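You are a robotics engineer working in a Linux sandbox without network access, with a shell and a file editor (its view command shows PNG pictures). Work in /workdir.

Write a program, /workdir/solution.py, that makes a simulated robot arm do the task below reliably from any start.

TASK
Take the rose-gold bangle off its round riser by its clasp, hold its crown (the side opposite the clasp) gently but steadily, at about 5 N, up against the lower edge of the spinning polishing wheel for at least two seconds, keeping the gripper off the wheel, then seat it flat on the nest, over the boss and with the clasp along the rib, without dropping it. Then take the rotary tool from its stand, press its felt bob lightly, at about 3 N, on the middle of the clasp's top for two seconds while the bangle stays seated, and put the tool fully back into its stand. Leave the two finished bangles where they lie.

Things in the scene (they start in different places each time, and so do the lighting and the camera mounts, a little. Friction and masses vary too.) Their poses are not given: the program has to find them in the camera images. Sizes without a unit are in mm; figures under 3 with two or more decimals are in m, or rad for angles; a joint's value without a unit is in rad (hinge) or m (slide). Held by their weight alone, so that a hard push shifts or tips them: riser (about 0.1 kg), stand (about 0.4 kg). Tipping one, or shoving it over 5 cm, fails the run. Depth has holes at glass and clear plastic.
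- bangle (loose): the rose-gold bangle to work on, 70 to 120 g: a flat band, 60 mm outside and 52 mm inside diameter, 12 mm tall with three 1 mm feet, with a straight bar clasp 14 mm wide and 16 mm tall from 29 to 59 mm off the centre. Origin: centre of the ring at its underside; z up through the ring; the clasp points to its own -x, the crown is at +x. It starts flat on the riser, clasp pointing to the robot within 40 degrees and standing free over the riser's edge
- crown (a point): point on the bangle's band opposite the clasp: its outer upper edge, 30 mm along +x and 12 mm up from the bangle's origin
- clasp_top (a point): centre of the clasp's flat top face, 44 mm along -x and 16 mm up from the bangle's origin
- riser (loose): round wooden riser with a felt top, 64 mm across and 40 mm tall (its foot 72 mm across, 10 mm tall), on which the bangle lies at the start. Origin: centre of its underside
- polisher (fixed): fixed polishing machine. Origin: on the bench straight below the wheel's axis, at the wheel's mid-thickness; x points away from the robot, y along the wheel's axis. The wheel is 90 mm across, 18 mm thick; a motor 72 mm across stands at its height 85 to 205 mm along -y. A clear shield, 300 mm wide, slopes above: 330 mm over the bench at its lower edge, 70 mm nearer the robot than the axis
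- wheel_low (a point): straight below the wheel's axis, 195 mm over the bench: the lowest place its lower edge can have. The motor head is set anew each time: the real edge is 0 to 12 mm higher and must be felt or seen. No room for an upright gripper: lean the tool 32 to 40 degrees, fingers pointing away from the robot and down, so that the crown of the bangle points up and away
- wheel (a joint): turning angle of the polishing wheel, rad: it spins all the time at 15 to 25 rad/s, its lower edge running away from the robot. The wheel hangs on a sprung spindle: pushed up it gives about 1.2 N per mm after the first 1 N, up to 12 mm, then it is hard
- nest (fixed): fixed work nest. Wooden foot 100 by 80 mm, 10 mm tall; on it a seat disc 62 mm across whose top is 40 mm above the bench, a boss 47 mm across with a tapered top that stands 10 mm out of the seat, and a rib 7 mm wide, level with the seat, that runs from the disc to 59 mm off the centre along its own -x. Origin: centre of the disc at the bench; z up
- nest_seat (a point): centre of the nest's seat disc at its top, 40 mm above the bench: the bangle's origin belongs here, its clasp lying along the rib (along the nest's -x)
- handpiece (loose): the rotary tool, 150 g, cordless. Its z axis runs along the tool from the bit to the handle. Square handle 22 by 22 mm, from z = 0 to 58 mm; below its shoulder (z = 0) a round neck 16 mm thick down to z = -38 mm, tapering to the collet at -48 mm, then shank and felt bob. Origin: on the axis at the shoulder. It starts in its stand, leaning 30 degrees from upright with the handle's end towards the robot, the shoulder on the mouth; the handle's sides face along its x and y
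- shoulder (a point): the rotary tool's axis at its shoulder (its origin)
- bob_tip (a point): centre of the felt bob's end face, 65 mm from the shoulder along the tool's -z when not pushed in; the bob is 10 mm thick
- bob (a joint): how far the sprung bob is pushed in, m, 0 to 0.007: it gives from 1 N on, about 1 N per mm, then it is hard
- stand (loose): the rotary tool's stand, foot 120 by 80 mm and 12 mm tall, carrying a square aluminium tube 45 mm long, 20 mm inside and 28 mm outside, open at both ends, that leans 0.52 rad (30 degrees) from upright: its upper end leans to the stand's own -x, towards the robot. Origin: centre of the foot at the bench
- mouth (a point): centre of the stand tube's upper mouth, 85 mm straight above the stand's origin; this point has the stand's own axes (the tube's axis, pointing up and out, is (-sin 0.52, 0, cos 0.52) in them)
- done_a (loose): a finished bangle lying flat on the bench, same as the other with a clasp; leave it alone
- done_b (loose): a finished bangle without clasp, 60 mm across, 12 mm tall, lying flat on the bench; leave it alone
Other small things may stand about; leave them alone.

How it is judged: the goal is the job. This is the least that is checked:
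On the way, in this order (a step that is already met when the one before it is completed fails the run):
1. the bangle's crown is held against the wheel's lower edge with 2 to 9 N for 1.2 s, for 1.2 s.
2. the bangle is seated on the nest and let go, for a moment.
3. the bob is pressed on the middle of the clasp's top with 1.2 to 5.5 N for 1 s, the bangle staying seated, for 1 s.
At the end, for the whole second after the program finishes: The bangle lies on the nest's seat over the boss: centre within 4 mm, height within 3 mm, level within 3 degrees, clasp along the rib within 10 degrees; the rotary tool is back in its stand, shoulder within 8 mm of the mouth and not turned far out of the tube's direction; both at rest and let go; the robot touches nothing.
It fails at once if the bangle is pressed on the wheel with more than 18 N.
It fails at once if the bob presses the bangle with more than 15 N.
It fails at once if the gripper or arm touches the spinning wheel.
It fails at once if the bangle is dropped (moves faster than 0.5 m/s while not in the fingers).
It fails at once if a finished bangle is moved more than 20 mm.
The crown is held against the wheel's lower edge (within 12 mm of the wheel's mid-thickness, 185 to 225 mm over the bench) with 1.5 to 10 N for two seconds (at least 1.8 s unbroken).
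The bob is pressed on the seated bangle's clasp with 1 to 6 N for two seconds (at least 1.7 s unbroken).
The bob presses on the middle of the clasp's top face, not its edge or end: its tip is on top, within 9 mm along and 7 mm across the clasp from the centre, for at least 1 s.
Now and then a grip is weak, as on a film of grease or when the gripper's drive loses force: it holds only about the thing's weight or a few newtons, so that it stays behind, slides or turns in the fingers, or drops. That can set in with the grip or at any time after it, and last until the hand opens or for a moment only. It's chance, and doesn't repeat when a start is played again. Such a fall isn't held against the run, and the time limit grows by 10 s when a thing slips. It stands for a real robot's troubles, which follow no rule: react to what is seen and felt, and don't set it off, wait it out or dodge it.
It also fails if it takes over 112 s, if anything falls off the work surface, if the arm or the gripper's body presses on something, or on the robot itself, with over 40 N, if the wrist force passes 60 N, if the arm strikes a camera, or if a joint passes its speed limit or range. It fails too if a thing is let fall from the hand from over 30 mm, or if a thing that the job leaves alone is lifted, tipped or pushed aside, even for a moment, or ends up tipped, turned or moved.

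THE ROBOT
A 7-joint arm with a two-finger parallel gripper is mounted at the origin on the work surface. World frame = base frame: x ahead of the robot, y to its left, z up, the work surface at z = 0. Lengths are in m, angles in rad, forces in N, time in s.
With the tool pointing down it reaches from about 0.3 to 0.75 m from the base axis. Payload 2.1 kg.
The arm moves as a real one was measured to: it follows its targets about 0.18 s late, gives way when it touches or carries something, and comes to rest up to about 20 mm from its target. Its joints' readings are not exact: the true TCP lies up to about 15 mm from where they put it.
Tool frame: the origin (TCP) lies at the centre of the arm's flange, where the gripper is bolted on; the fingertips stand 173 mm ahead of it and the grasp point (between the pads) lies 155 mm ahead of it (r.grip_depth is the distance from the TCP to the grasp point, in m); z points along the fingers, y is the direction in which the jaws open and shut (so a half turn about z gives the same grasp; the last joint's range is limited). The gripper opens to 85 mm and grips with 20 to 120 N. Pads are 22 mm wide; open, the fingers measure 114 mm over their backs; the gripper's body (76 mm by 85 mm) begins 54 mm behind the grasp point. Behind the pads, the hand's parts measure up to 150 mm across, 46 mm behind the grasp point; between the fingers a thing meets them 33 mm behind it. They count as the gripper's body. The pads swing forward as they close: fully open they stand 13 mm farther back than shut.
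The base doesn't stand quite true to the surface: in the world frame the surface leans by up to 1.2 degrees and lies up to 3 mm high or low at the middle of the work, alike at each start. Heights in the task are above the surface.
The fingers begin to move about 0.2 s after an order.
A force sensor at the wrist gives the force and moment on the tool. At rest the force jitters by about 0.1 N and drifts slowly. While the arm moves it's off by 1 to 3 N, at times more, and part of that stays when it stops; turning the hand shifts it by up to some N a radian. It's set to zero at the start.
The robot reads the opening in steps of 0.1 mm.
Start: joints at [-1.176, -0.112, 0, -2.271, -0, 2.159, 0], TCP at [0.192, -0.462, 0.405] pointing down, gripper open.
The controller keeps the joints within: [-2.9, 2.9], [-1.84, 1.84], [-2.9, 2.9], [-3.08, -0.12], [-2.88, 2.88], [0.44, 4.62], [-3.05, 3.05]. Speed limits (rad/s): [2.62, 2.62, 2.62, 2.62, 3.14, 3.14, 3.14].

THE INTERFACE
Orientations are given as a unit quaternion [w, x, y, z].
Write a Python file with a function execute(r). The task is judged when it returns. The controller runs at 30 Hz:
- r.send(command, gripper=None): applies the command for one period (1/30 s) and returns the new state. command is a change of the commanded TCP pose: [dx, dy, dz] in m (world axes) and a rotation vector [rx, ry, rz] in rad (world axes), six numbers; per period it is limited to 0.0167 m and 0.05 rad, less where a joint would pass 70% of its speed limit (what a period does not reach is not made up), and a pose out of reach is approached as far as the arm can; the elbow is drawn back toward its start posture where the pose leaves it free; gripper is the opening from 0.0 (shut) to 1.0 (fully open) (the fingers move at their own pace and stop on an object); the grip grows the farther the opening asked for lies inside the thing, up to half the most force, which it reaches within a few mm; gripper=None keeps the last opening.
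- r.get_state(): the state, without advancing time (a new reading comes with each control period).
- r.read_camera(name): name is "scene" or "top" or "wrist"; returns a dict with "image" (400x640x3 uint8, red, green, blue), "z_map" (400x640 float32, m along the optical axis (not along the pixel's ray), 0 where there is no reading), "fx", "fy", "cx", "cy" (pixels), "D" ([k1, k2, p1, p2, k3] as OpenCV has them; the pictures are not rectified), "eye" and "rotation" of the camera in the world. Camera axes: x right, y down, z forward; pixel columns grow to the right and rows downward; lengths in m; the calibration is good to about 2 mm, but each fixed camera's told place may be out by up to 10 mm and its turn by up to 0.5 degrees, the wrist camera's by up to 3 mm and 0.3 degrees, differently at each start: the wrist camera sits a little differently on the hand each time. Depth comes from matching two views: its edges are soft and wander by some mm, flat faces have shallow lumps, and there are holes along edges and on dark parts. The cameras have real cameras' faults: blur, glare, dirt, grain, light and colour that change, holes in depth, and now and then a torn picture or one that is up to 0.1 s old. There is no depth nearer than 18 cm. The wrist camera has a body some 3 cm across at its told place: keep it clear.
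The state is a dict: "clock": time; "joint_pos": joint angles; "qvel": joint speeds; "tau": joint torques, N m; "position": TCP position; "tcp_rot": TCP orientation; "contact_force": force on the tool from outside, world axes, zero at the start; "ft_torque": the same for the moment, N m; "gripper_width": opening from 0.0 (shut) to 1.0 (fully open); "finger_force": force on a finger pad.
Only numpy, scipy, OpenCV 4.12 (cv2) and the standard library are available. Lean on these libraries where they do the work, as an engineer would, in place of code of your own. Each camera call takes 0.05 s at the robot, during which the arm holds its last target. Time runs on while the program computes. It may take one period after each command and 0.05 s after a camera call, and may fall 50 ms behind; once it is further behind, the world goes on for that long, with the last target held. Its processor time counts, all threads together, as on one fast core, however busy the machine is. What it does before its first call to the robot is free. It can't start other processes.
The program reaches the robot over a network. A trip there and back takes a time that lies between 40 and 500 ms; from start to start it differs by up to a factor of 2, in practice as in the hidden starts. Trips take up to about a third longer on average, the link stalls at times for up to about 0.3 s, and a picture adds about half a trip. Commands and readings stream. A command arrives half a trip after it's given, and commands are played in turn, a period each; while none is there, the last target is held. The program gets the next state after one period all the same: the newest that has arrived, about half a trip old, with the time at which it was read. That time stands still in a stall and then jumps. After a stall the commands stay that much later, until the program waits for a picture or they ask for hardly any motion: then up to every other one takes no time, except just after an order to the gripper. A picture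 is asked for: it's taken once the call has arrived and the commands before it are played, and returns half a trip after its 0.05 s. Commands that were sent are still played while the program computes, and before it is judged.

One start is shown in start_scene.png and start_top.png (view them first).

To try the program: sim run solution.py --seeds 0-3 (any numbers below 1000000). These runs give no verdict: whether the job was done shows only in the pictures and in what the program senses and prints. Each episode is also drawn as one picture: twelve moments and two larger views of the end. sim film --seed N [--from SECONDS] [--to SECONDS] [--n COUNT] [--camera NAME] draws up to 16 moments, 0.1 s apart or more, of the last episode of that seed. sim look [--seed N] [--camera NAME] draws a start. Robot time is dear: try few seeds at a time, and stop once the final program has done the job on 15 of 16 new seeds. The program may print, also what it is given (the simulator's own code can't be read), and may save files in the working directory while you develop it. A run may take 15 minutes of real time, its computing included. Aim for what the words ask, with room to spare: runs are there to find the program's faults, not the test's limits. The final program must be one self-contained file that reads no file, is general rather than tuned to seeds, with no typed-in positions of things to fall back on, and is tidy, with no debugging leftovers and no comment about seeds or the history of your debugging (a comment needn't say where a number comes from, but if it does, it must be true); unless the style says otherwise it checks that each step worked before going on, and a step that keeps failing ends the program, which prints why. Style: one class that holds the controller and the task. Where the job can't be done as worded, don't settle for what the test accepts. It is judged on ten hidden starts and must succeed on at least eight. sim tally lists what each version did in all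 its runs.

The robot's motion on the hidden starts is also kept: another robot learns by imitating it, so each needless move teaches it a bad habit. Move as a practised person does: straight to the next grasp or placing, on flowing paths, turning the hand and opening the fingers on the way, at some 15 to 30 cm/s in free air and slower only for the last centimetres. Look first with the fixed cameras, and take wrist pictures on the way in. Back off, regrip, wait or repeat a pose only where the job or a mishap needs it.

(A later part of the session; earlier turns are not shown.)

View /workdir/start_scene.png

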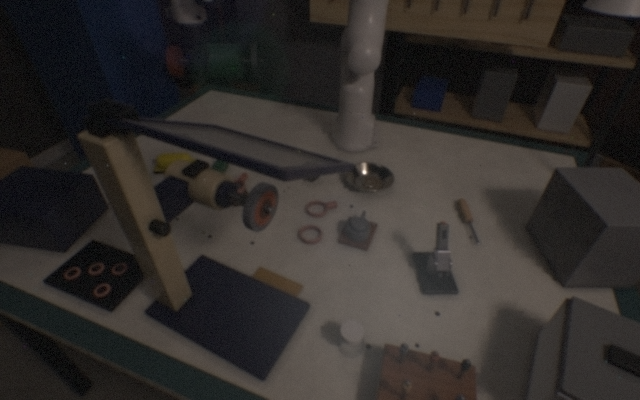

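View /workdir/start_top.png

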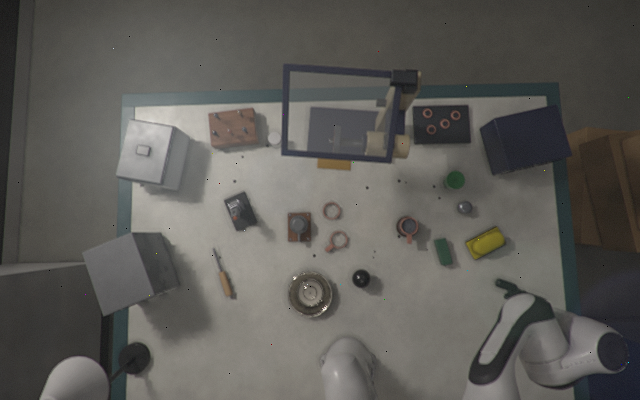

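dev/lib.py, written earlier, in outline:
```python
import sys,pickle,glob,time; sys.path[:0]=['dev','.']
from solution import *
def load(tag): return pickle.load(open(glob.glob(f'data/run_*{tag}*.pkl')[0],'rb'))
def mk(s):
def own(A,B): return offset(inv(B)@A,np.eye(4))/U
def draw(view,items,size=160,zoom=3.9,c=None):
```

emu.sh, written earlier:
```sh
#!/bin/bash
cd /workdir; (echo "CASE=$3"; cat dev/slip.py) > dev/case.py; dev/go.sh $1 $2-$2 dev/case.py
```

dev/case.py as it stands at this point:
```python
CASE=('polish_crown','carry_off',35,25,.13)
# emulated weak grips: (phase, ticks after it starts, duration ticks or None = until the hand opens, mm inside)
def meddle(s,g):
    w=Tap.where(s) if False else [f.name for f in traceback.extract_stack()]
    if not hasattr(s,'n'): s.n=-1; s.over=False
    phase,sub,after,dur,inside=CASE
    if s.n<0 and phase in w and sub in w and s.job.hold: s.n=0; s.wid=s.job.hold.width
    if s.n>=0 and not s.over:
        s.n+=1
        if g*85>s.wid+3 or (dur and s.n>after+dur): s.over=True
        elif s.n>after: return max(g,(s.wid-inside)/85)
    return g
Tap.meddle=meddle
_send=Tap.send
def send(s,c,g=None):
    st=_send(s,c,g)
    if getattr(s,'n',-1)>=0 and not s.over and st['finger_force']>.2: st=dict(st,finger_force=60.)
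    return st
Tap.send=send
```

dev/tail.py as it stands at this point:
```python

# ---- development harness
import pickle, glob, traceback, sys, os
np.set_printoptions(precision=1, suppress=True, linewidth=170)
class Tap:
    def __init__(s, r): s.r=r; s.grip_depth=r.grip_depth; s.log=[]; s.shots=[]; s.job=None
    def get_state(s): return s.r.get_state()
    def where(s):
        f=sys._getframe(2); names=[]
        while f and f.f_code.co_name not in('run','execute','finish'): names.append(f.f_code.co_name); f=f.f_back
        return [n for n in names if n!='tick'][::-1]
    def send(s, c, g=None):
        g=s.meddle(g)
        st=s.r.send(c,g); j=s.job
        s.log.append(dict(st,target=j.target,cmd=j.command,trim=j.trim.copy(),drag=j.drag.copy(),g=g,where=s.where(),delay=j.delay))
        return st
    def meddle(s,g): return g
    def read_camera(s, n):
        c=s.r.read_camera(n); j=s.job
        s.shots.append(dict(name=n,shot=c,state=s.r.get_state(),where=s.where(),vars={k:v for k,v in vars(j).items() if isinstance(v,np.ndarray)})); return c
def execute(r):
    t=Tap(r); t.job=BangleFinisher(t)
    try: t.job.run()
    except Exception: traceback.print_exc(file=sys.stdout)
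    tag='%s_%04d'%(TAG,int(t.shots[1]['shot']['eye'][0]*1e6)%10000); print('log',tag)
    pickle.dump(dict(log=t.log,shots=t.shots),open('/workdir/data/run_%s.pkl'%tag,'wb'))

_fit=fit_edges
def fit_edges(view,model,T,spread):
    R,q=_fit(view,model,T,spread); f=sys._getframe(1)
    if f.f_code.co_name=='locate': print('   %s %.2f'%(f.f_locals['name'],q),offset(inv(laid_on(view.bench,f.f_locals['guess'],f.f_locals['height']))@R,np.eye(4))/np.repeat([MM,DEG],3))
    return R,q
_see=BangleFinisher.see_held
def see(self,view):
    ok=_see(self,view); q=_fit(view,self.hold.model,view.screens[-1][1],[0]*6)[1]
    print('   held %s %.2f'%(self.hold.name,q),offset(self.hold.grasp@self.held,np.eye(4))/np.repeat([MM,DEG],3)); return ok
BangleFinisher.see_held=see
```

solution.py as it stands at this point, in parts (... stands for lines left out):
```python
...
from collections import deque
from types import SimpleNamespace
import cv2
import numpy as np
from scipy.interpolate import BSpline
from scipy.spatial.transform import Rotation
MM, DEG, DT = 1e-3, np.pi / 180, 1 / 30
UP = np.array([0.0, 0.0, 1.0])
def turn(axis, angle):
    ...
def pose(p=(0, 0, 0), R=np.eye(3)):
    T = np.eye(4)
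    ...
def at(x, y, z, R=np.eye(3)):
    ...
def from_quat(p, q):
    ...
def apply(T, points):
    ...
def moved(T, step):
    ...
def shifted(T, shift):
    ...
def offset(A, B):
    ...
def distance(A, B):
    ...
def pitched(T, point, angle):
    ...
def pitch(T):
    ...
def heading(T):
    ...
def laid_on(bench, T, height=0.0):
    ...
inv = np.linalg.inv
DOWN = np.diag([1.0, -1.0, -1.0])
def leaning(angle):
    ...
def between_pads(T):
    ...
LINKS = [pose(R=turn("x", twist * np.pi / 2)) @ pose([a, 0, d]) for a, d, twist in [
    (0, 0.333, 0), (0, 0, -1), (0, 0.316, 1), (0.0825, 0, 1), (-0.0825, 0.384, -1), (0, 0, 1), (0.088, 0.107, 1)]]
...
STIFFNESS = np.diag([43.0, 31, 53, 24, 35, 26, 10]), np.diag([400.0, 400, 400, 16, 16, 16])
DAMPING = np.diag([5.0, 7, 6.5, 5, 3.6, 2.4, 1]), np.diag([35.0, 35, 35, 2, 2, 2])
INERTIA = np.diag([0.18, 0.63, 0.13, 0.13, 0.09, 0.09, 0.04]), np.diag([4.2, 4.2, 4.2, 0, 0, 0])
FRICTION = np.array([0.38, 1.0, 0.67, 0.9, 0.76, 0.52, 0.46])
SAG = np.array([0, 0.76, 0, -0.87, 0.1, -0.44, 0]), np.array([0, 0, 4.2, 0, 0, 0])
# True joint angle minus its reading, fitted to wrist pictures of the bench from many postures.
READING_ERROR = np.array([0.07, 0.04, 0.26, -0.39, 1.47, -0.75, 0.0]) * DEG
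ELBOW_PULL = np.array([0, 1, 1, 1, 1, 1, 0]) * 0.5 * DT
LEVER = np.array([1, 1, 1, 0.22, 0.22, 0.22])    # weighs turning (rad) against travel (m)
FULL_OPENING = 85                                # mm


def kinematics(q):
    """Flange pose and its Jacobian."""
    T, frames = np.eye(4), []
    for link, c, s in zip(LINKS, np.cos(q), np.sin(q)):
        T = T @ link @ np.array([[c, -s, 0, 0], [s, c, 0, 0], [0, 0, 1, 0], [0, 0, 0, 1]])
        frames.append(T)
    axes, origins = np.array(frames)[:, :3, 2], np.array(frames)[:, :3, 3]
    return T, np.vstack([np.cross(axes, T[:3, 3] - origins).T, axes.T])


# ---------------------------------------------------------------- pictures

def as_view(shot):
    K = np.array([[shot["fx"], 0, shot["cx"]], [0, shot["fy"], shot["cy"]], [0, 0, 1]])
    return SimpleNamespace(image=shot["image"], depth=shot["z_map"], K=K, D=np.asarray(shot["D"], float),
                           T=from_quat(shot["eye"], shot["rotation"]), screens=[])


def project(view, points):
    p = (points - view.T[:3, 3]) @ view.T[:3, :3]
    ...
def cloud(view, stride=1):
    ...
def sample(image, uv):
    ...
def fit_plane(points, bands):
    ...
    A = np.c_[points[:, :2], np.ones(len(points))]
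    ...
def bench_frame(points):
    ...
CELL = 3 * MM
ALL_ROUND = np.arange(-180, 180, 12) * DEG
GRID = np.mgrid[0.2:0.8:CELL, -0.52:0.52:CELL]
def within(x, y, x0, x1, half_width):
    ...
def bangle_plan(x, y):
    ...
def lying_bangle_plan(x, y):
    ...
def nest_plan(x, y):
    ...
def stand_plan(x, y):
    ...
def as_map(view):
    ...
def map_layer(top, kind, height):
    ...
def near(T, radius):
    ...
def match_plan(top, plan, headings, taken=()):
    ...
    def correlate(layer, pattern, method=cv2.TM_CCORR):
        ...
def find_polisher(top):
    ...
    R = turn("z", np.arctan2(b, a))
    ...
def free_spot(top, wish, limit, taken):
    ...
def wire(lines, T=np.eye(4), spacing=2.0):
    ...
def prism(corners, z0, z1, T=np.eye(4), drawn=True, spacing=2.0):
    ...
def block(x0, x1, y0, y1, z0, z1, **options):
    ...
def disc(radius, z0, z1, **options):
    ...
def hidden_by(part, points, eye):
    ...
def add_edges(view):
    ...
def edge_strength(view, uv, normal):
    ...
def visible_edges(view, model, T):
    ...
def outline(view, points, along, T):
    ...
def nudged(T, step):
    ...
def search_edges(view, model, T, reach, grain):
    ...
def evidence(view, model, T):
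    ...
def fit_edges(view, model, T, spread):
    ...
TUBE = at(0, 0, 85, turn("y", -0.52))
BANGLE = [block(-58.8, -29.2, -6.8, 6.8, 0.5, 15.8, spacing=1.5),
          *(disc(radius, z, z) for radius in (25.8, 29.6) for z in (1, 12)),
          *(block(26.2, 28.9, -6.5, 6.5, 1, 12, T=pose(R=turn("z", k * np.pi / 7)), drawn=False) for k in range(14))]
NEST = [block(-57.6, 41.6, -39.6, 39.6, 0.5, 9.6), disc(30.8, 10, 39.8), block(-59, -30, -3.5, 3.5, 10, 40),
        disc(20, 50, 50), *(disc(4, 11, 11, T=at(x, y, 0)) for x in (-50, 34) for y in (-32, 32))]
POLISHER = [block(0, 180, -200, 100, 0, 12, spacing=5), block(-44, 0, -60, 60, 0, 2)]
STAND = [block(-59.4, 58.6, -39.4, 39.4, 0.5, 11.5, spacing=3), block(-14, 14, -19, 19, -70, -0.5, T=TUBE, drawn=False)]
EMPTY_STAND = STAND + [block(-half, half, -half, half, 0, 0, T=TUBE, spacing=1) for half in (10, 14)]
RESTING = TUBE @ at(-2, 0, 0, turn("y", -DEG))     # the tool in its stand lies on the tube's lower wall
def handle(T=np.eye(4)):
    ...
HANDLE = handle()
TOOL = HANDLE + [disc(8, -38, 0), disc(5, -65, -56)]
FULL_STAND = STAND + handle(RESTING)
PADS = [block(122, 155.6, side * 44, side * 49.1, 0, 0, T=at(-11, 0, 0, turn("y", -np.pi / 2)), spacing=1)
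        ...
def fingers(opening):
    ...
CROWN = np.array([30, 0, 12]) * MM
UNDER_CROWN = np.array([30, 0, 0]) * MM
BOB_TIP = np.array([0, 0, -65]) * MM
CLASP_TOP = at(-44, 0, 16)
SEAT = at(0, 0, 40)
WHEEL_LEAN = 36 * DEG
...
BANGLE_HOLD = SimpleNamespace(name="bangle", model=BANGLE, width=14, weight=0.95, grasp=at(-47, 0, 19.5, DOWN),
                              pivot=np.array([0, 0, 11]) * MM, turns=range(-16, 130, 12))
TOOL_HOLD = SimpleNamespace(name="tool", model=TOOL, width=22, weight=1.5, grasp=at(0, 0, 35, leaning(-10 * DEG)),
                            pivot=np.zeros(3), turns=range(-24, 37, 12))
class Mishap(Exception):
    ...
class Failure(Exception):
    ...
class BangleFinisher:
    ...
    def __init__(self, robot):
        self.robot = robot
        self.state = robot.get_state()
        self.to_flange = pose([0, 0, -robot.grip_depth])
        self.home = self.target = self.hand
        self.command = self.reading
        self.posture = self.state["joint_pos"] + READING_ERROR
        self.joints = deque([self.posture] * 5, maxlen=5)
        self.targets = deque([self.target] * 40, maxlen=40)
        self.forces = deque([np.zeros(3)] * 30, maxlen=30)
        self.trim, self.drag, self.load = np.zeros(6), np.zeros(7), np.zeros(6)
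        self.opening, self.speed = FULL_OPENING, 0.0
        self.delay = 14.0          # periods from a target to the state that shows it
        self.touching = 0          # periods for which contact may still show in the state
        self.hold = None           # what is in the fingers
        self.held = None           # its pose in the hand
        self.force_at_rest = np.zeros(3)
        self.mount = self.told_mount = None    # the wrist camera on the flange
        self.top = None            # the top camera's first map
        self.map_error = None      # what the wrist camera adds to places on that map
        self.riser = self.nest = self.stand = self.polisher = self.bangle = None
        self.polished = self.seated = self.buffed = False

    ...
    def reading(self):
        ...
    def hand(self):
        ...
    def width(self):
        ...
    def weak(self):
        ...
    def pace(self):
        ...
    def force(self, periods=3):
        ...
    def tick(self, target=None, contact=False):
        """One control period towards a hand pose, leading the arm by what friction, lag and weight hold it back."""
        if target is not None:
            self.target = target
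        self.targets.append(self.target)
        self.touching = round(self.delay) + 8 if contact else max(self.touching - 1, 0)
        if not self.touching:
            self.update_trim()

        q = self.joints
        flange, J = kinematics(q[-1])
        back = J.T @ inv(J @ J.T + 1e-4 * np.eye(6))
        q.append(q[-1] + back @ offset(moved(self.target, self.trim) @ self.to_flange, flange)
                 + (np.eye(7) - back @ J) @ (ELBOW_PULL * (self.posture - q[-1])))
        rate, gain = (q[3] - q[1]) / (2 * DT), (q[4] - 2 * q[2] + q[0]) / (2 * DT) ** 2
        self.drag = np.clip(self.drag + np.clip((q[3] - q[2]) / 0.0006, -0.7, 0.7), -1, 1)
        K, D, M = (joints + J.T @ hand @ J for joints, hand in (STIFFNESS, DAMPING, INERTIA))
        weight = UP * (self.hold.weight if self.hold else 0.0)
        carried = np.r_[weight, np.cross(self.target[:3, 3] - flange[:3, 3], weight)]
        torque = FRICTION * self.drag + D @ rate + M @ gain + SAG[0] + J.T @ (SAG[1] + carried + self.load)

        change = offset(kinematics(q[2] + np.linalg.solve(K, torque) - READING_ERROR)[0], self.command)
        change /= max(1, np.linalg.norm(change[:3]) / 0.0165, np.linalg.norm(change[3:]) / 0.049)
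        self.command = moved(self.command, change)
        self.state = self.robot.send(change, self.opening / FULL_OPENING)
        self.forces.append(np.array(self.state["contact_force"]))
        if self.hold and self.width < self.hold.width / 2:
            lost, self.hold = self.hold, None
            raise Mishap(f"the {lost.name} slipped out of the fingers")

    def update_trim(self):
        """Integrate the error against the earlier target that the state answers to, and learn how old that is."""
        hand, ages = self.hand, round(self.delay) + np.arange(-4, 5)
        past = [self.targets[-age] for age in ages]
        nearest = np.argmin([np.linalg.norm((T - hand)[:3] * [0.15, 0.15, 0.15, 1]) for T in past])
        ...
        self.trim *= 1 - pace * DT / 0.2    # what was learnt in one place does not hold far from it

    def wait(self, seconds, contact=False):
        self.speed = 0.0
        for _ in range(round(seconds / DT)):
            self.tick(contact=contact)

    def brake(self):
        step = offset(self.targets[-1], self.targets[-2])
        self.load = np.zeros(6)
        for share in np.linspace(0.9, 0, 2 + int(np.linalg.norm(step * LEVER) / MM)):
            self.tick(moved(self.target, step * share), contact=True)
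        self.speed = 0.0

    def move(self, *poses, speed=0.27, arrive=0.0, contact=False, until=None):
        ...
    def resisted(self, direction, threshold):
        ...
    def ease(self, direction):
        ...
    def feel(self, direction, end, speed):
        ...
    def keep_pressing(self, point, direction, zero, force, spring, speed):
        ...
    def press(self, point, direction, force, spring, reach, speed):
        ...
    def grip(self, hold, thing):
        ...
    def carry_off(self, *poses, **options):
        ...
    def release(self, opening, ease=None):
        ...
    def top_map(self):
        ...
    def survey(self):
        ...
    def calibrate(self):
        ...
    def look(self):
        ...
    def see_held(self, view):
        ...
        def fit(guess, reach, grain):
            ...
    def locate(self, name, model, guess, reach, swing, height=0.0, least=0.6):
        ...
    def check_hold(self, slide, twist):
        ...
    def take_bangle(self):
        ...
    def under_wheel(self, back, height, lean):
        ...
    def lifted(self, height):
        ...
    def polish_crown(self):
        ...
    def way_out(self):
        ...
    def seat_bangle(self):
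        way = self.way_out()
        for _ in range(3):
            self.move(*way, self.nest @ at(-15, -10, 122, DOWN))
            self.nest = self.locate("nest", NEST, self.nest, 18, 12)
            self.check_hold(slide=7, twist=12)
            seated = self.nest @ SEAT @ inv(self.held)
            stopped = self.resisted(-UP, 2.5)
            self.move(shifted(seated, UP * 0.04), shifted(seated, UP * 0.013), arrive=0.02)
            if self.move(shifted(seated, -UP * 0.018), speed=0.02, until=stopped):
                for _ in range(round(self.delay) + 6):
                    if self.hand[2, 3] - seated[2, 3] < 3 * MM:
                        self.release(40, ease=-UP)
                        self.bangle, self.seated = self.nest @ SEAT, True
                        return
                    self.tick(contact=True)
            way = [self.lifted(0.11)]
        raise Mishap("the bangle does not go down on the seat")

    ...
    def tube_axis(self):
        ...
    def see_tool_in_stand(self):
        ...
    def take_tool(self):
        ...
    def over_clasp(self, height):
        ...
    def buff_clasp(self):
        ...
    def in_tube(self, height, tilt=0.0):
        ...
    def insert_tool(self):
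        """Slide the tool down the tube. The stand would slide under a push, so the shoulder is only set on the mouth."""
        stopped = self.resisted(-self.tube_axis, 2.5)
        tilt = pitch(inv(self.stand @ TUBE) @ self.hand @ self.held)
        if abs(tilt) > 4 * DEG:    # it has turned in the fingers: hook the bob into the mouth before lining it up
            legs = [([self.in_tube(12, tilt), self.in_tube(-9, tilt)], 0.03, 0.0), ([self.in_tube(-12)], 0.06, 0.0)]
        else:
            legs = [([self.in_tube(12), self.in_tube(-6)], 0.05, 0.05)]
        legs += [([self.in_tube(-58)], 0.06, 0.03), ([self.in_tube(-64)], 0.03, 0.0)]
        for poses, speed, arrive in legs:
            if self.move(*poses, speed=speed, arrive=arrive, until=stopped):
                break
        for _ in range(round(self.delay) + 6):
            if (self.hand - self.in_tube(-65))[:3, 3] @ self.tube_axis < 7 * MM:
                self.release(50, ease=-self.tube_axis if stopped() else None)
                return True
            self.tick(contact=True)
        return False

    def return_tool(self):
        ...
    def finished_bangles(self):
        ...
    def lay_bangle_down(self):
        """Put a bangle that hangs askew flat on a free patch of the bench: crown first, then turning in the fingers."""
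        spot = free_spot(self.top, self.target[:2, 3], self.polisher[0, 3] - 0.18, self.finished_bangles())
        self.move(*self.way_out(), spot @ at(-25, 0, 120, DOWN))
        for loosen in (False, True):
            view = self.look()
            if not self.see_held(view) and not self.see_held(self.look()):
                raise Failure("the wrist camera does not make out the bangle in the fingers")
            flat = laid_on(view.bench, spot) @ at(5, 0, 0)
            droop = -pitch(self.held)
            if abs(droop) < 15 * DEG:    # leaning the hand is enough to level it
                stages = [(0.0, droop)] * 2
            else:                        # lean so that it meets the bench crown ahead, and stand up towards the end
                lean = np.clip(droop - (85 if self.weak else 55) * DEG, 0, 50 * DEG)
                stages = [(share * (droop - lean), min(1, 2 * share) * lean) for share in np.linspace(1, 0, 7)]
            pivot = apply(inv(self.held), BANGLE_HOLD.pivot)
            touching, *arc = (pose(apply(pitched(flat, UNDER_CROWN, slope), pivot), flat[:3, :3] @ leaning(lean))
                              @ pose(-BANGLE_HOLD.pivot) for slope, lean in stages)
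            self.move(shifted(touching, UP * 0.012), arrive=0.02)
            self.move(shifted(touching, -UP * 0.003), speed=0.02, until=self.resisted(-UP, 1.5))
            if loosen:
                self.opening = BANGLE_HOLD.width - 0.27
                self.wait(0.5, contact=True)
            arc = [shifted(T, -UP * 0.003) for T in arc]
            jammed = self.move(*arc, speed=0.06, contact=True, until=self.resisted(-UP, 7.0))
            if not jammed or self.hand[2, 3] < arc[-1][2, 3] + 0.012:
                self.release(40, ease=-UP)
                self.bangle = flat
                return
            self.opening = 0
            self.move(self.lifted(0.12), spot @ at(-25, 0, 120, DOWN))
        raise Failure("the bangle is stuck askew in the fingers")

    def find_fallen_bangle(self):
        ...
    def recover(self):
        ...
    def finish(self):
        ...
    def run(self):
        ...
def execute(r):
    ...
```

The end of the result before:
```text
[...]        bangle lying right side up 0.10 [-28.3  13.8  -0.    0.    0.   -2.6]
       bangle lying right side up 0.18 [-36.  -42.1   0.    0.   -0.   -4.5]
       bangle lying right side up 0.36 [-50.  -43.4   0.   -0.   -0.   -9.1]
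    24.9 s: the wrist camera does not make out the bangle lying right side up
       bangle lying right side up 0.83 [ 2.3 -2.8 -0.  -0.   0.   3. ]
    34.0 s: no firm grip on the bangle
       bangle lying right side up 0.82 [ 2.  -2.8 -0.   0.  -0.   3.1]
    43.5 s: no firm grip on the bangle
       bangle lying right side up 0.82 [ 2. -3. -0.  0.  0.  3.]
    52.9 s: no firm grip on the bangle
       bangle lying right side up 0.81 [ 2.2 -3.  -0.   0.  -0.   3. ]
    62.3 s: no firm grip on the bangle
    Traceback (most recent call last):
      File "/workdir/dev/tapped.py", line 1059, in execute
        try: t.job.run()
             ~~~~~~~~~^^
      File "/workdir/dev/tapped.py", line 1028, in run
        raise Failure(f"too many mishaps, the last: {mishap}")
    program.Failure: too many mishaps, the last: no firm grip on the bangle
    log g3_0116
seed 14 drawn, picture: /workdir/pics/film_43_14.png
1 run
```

```bash
cd /workdir && python dev/show.py g3_ 7 25; sim film --seed 14 --from 15 --to 23 --n 16 --camera wrist
```

View /workdir/data/a.png

View /workdir/pics/part_5_14.png

View /workdir/data/b.png

```text
picture: /workdir/pics/part_5_14.png
```

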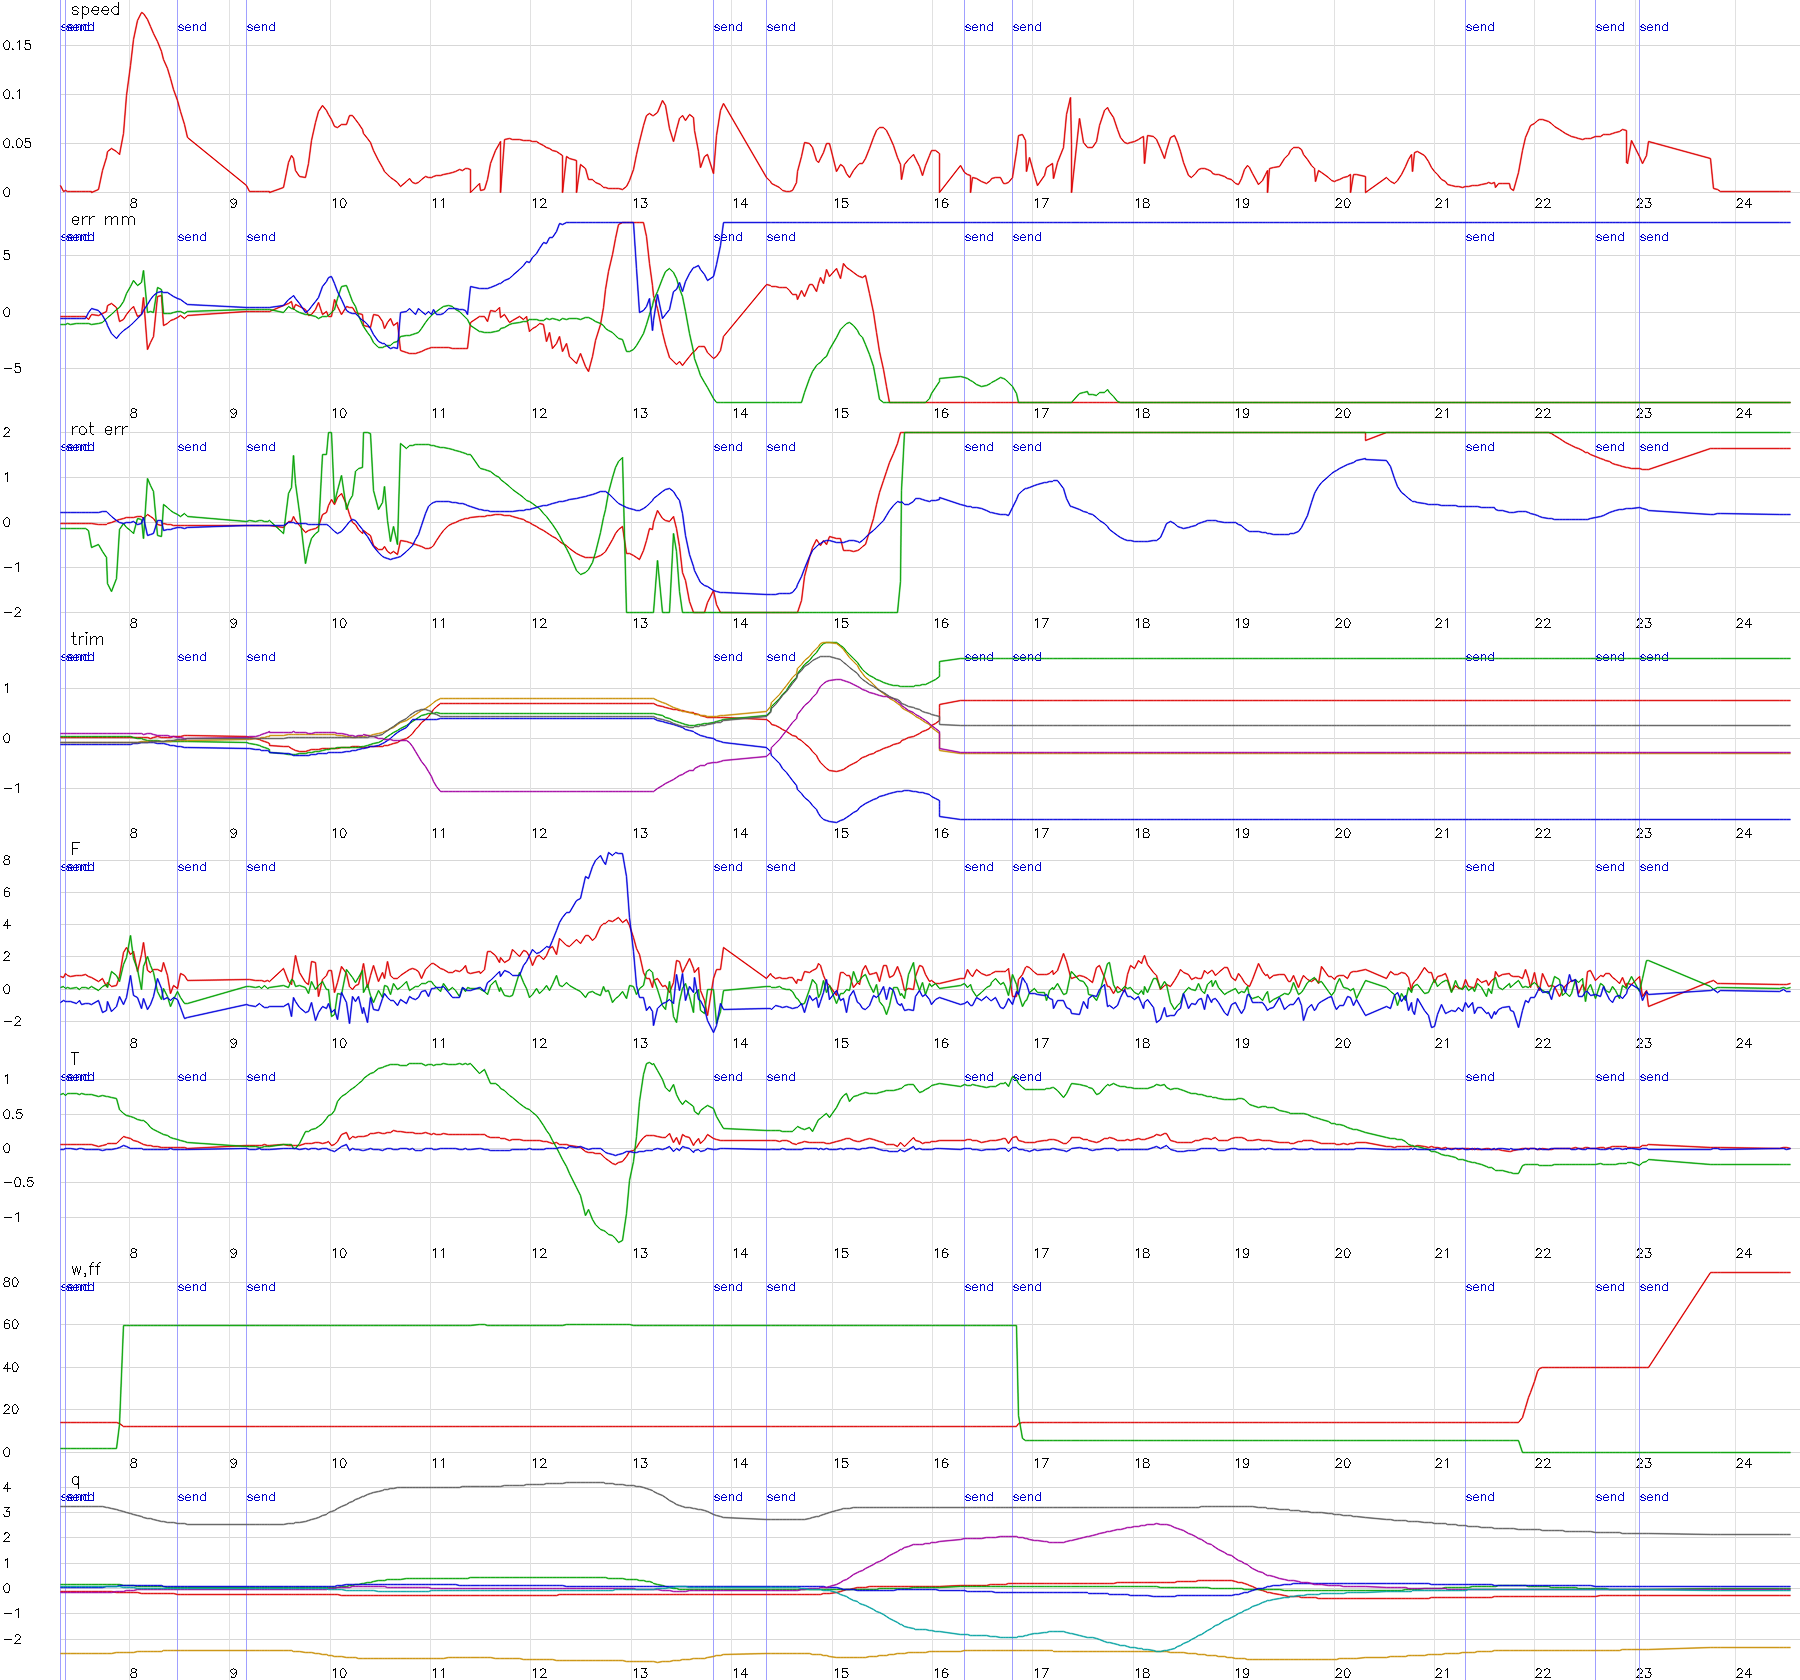

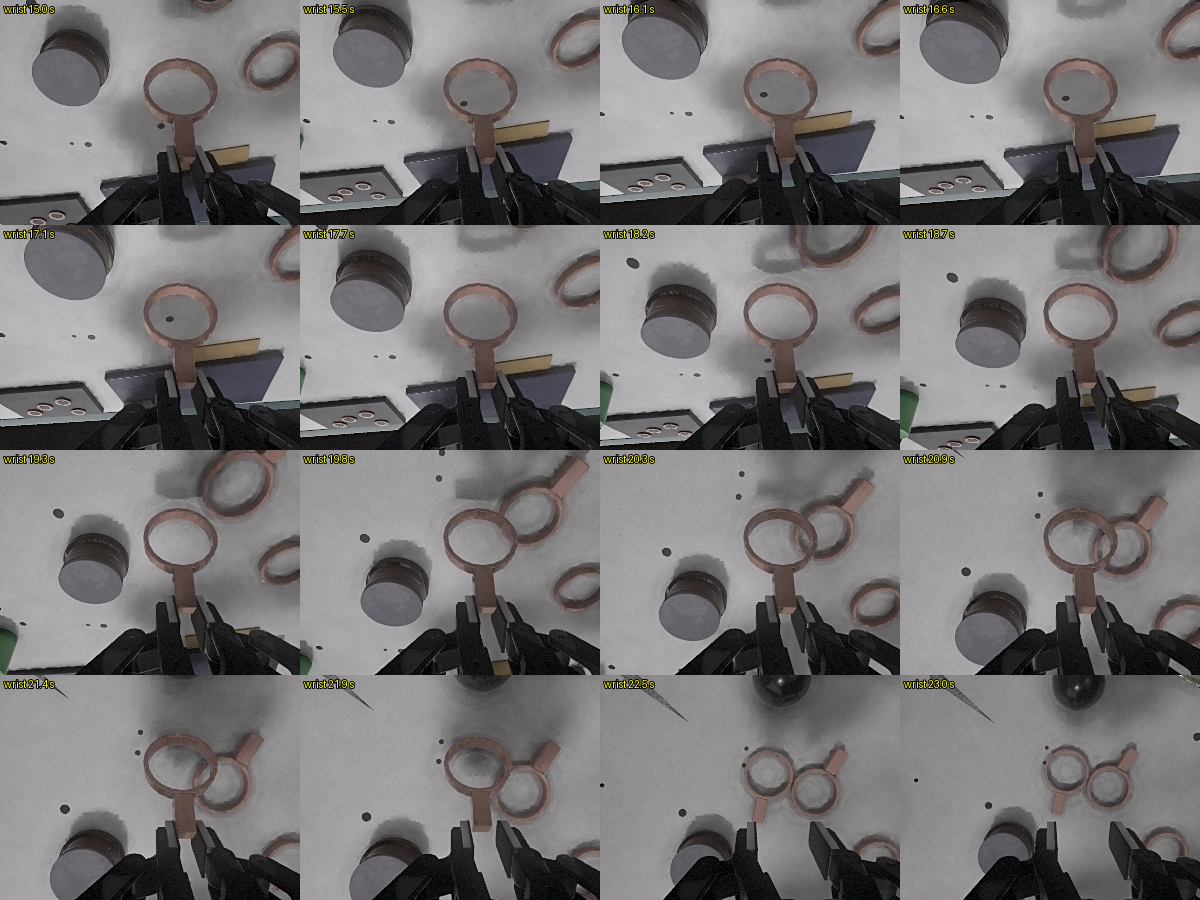

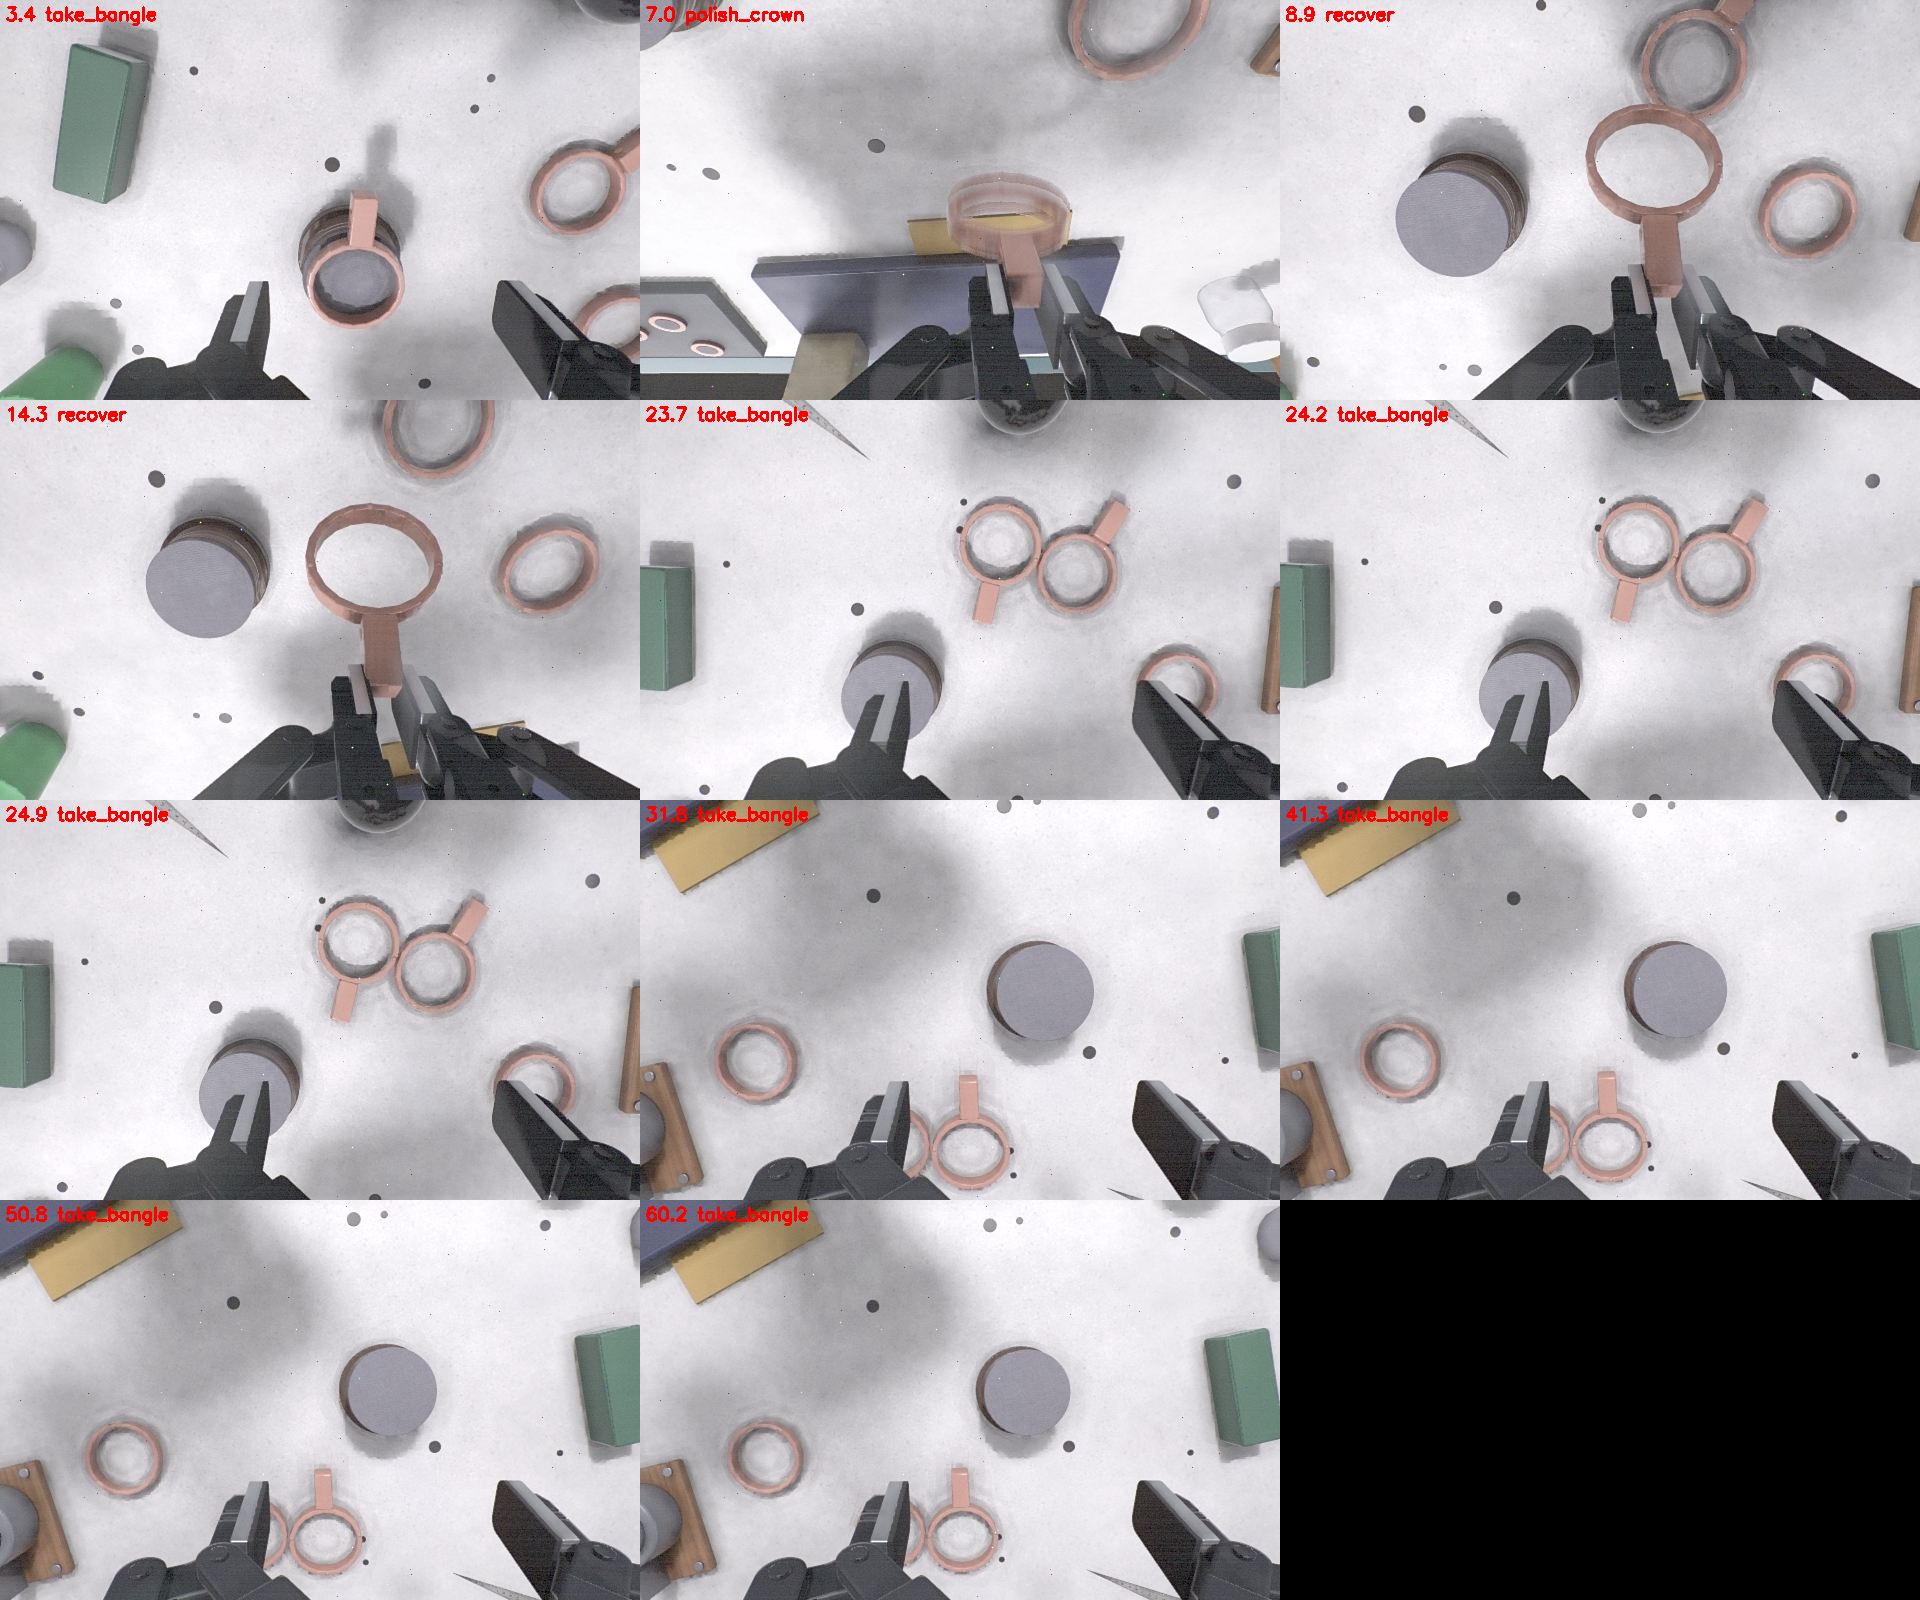

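```bash
cd /workdir && cat > dev/t23.py <<'E'
from lib import *
import solution as S, sys
LIM=np.array([2.62]*4+[3.14]*3)
for f in sorted(glob.glob(f'data/run_{sys.argv[1]}*.pkl')):
    L=pickle.load(open(f,'rb'))['log']; q=L[0]['joint_pos'].copy(); q0=q.copy(); sh=[]
    for i in range(1,len(L)):
        ch=S.offset(L[i]['cmd'],L[i-1]['cmd']); T,J=S.kinematics(q)
        P=J.T@np.linalg.inv(J@J.T+1e-4*np.eye(6))
        dq=P@S.offset(L[i]['cmd'],T)+(np.eye(7)-P@J)@(S.ELBOW_PULL*(q0-q)); q=q+dq
        sh.append(abs(dq)/S.DT/LIM)
    sh=np.array(sh); m=sh.max(1); k=np.nonzero(m>.6)[0]
    print(f[-10:],'max %.2f'%m.max(),' '.join('%.1f:%s:j%d=%.2f'%(L[i]['clock'],L[i]['where'][0][:6],sh[i].argmax()+1,m[i]) for i in k[:14]))
E
python dev/t23.py f; python dev/t23.py g;  python dev/t23.py e
```

```text
f_1287.pkl max 0.65 14.0:seat_b:j6=0.65
f_1303.pkl max 0.77 14.4:seat_b:j6=0.64 14.4:seat_b:j6=0.77 14.4:seat_b:j6=0.65
f_1461.pkl max 0.72 22.5:seat_b:j6=0.72 22.5:seat_b:j6=0.71 22.5:seat_b:j6=0.61
f_1648.pkl max 0.68 13.7:seat_b:j6=0.61 13.7:seat_b:j6=0.68
f_1975.pkl max 0.80 13.5:seat_b:j6=0.80 13.5:seat_b:j6=0.73
f_2365.pkl max 0.72 13.7:seat_b:j6=0.66 13.7:seat_b:j6=0.72 13.7:seat_b:j6=0.61
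f_5115.pkl max 0.78 12.7:seat_b:j6=0.62 12.8:seat_b:j6=0.78 12.8:seat_b:j6=0.66
f_5298.pkl max 0.64 13.3:seat_b:j6=0.64 21.8:buff_c:j4=0.62
f_5895.pkl max 0.78 14.2:seat_b:j6=0.71 14.3:seat_b:j6=0.78 14.3:seat_b:j6=0.71
f_7502.pkl max 0.71 14.0:seat_b:j6=0.63 14.0:seat_b:j6=0.71
f_9122.pkl max 0.66 22.7:seat_b:j6=0.66 22.8:seat_b:j6=0.60 22.9:seat_b:j7=0.65
f_9710.pkl max 0.83 11.0:recove:j6=0.70 11.0:recove:j6=0.68 11.0:recove:j6=0.62 18.9:polish:j6=0.67 18.9:polish:j6=0.83 22.7:recove:j6=0.73 22.8:recove:j6=0.69 22.8:recove:j6=0.62 30.8:polish:j6=0.64 30.8:polish:j6=0.82 37.9:seat_b:j6=0.75 37.9:seat_b:j6=0.74 38.0:seat_b:j6=0.62 38.0:seat_b:j7=0.83
2_0116.pkl max 2.40 9.6:recove:j6=0.64 9.6:recove:j6=0.69 9.6:recove:j6=0.72 9.7:recove:j6=0.68 9.7:recove:j6=0.67 9.8:recove:j6=0.67 9.8:recove:j6=0.68 9.8:recove:j6=0.69 9.8:recove:j6=0.71 9.9:recove:j6=0.71 13.8:recove:j6=0.67 13.8:recove:j6=0.65 15.2:recove:j6=0.65 15.3:recove:j6=0.71
3_0116.pkl max 4.72 9.4:recove:j6=0.64 9.4:recove:j6=0.69 9.5:recove:j6=0.72 9.6:recove:j6=0.68 9.6:recove:j6=0.67 9.6:recove:j6=0.68 9.7:recove:j6=0.69 9.7:recove:j6=0.69 9.8:recove:j6=0.71 9.8:recove:j6=0.71 12.6:recove:j2=0.61 12.7:recove:j2=0.63 12.8:recove:j6=0.71 12.8:recove:j6=0.78
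1_7056.pkl max 0.83 10.8:recove:j6=0.68 10.9:recove:j6=0.83 10.9:recove:j6=0.69
2_3730.pkl max 0.57 
3_0116.pkl max 0.63 12.8:seat_b:j6=0.63 12.9:seat_b:j7=0.63
4_7056.pkl max 0.83 21.6:recove:j6=0.66 21.7:recove:j6=0.83 21.7:recove:j6=0.72 37.0:seat_b:j6=0.74 37.0:seat_b:j6=0.73 37.1:seat_b:j6=0.62
5_3730.pkl max 0.65 31.2:seat_b:j6=0.65
```

```bash
cd /workdir && python - <<'E'
s=open('solution.py').read()
def rep(a,b):
    global s
    assert s.count(a)==1,a
    s=s.replace(a,b)
rep('''LEVER = np''','''JOINT_STEP = np.array([2.62] * 4 + [3.14] * 3) * 0.62 * DT    # the controller would drop what passes 70% of the limit
LEVER = np''')
rep('''

# ---------------------------------------------------------------- pictures
''','''

def joint_step(q, goal, posture):
    """The joint motion that takes the flange to a nearby goal, with the elbow drawn towards a posture."""
    flange, J = kinematics(q)
    back = J.T @ inv(J @ J.T + 1e-4 * np.eye(6))
    return back @ offset(goal, flange) + (np.eye(7) - back @ J) @ (ELBOW_PULL * (posture - q))


# ---------------------------------------------------------------- pictures
''')
rep('''        self.command = self.reading
        self.posture = self.state["joint_pos"] + READING_ERROR
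''','''        self.command = self.reading
        self.command_joints = np.array(self.state["joint_pos"])
        self.posture = self.command_joints + READING_ERROR
''')
rep('''        flange, J = kinematics(q[-1])
        back = J.T @ inv(J @ J.T + 1e-4 * np.eye(6))
        q.append(q[-1] + back @ offset(moved(self.target, self.trim) @ self.to_flange, flange)
                 + (np.eye(7) - back @ J) @ (ELBOW_PULL * (self.posture - q[-1])))
''','''        flange, J = kinematics(q[-1])
        q.append(q[-1] + joint_step(q[-1], moved(self.target, self.trim) @ self.to_flange, self.posture))
''')
rep('''        change = offset(kinematics(q[2] + np.linalg.solve(K, torque) - READING_ERROR)[0], self.command)
        change /= max(1, np.linalg.norm(change[:3]) / 0.0165, np.linalg.norm(change[3:]) / 0.049)
        self.command = moved(self.command, change)
        self.state = self.robot.send(change, self.opening / FULL_OPENING)
        self.forces.append(np.array(self.state["contact_force"]))
        if self.hold and self.width < self.hold.width / 2:
            lost, self.hold = self.hold, None
            raise Mishap(f"the {lost.name} slipped out of the fingers")
''','''        self.send(kinematics(q[2] + np.linalg.solve(K, torque) - READING_ERROR)[0])
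        if self.hold and self.width < self.hold.width / 2:
            lost, self.hold = self.hold, None
            raise Mishap(f"the {lost.name} slipped out of the fingers")

    def send(self, goal):
        """Command as much of the way to a flange pose as the controller will carry out in full."""
        change = offset(goal, self.command)
        step = joint_step(self.command_joints, goal, self.posture - READING_ERROR)
        excess = max(1, np.linalg.norm(change[:3]) / 0.0165, np.linalg.norm(change[3:]) / 0.049, *abs(step) / JOINT_STEP)
        self.command = moved(self.command, change / excess)
        self.command_joints += step / excess
        self.state = self.robot.send(change / excess, self.opening / FULL_OPENING)
        self.forces.append(np.array(self.state["contact_force"]))
''')
rep('''    def brake(self):''','''    def sinks_to(self, goal, direction, margin):
        """Whether the hand comes within a margin of a pose, along a direction, once the state has caught up."""
        for _ in range(round(self.delay) + 6):
            if (goal - self.hand)[:3, 3] @ direction < margin:
                return True
            self.tick(contact=True)
        return False

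    def brake(self):''')
rep('''            if self.move(shifted(seated, -UP * 0.018), speed=0.02, until=stopped):
                for _ in range(round(self.delay) + 6):
                    if self.hand[2, 3] - seated[2, 3] < 3 * MM:
                        self.release(40, ease=-UP)
                        self.bangle, self.seated = self.nest @ SEAT, True
                        return
                    self.tick(contact=True)
''','''            if self.move(shifted(seated, -UP * 0.018), speed=0.02, until=stopped) and self.sinks_to(seated, -UP, 3 * MM):
                self.release(40, ease=-UP)
                self.bangle, self.seated = self.nest @ SEAT, True
                return
''')
rep('''        for _ in range(round(self.delay) + 6):
            if (self.hand - self.in_tube(-65))[:3, 3] @ self.tube_axis < 7 * MM:
                self.release(50, ease=-self.tube_axis if stopped() else None)
                return True
            self.tick(contact=True)
        return False
''','''        if not self.sinks_to(self.in_tube(-65), -self.tube_axis, 7 * MM):
            return False
        self.release(50, ease=-self.tube_axis if stopped() else None)
        return True
''')
rep("* DEG, 0, 50 * DEG)","* DEG, 0, 24 * DEG)")
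rep('''            jammed = self.move(*arc, speed=0.06, contact=True, until=self.resisted(-UP, 7.0))
            if not jammed or self.hand[2, 3] < arc[-1][2, 3] + 0.012:
''','''            self.move(*arc, speed=0.06, contact=True, until=self.resisted(-UP, 7.0))
            if self.sinks_to(arc[-1], -UP, 0.010):
''')
rep("self.move(self.lifted(0.12), spot @ at(-25, 0, 120, DOWN))","self.move(self.lifted(0.12), spot @ at(-25, 0, 120, DOWN), speed=0.15)")
open('solution.py','w').write(s)
E
sed -i "s/s.r.send(c,g)/s.r.send(c,g)/" dev/tail.py
dev/emu.sh g4 14 "('polish_crown','carry_off',35,25,.13)"
```

```text
seed 14: stopped at 39.53 s: the force at the wrist passed 60 N (39.53 s, 1.62 s of it while the program computed)
  peaks (forces smoothed over 0.04 s; joint_speed as a share of its limit): {'wrist_N': 87.75, 'joint_speed': 0.68}
  printed:
       bangle 0.89 [  0.4 -11.   -0.   -0.    0.   -3.2]
       held bangle 0.65 [-72.9   0.  -38.8   0.  103.2   0. ]
       polisher 0.68 [ 3.1  1.2  0.   0.  -0.   0.1]
    7.1 s: the bangle has moved in the fingers
       held bangle 0.84 [-98.    0.  -20.7   0.  134.7   0. ]
       held bangle 0.80 [-98.    0.  -20.8   0.  134.8   0. ]
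       bangle lying right side up 0.27 [-27.   -0.8   0.   -0.    0.    1. ]
       bangle lying right side up 0.28 [-27.   -0.4   0.   -0.   -0.    1.5]
       bangle lying right side up 0.28 [-27.   -0.4   0.    0.   -0.    1.5]
    24.9 s: the wrist camera does not make out the bangle lying right side up
       bangle lying right side up 0.83 [-0.1 -5.9 -0.  -0.   0.  -7.2]
    34.3 s: the bangle slipped out of the fingers
       bangle lying right side up 0.80 [-0.7  5.  -0.   0.   0.   0.5]
seed 14 drawn, picture: /workdir/pics/film_44_14.png
1 run
```

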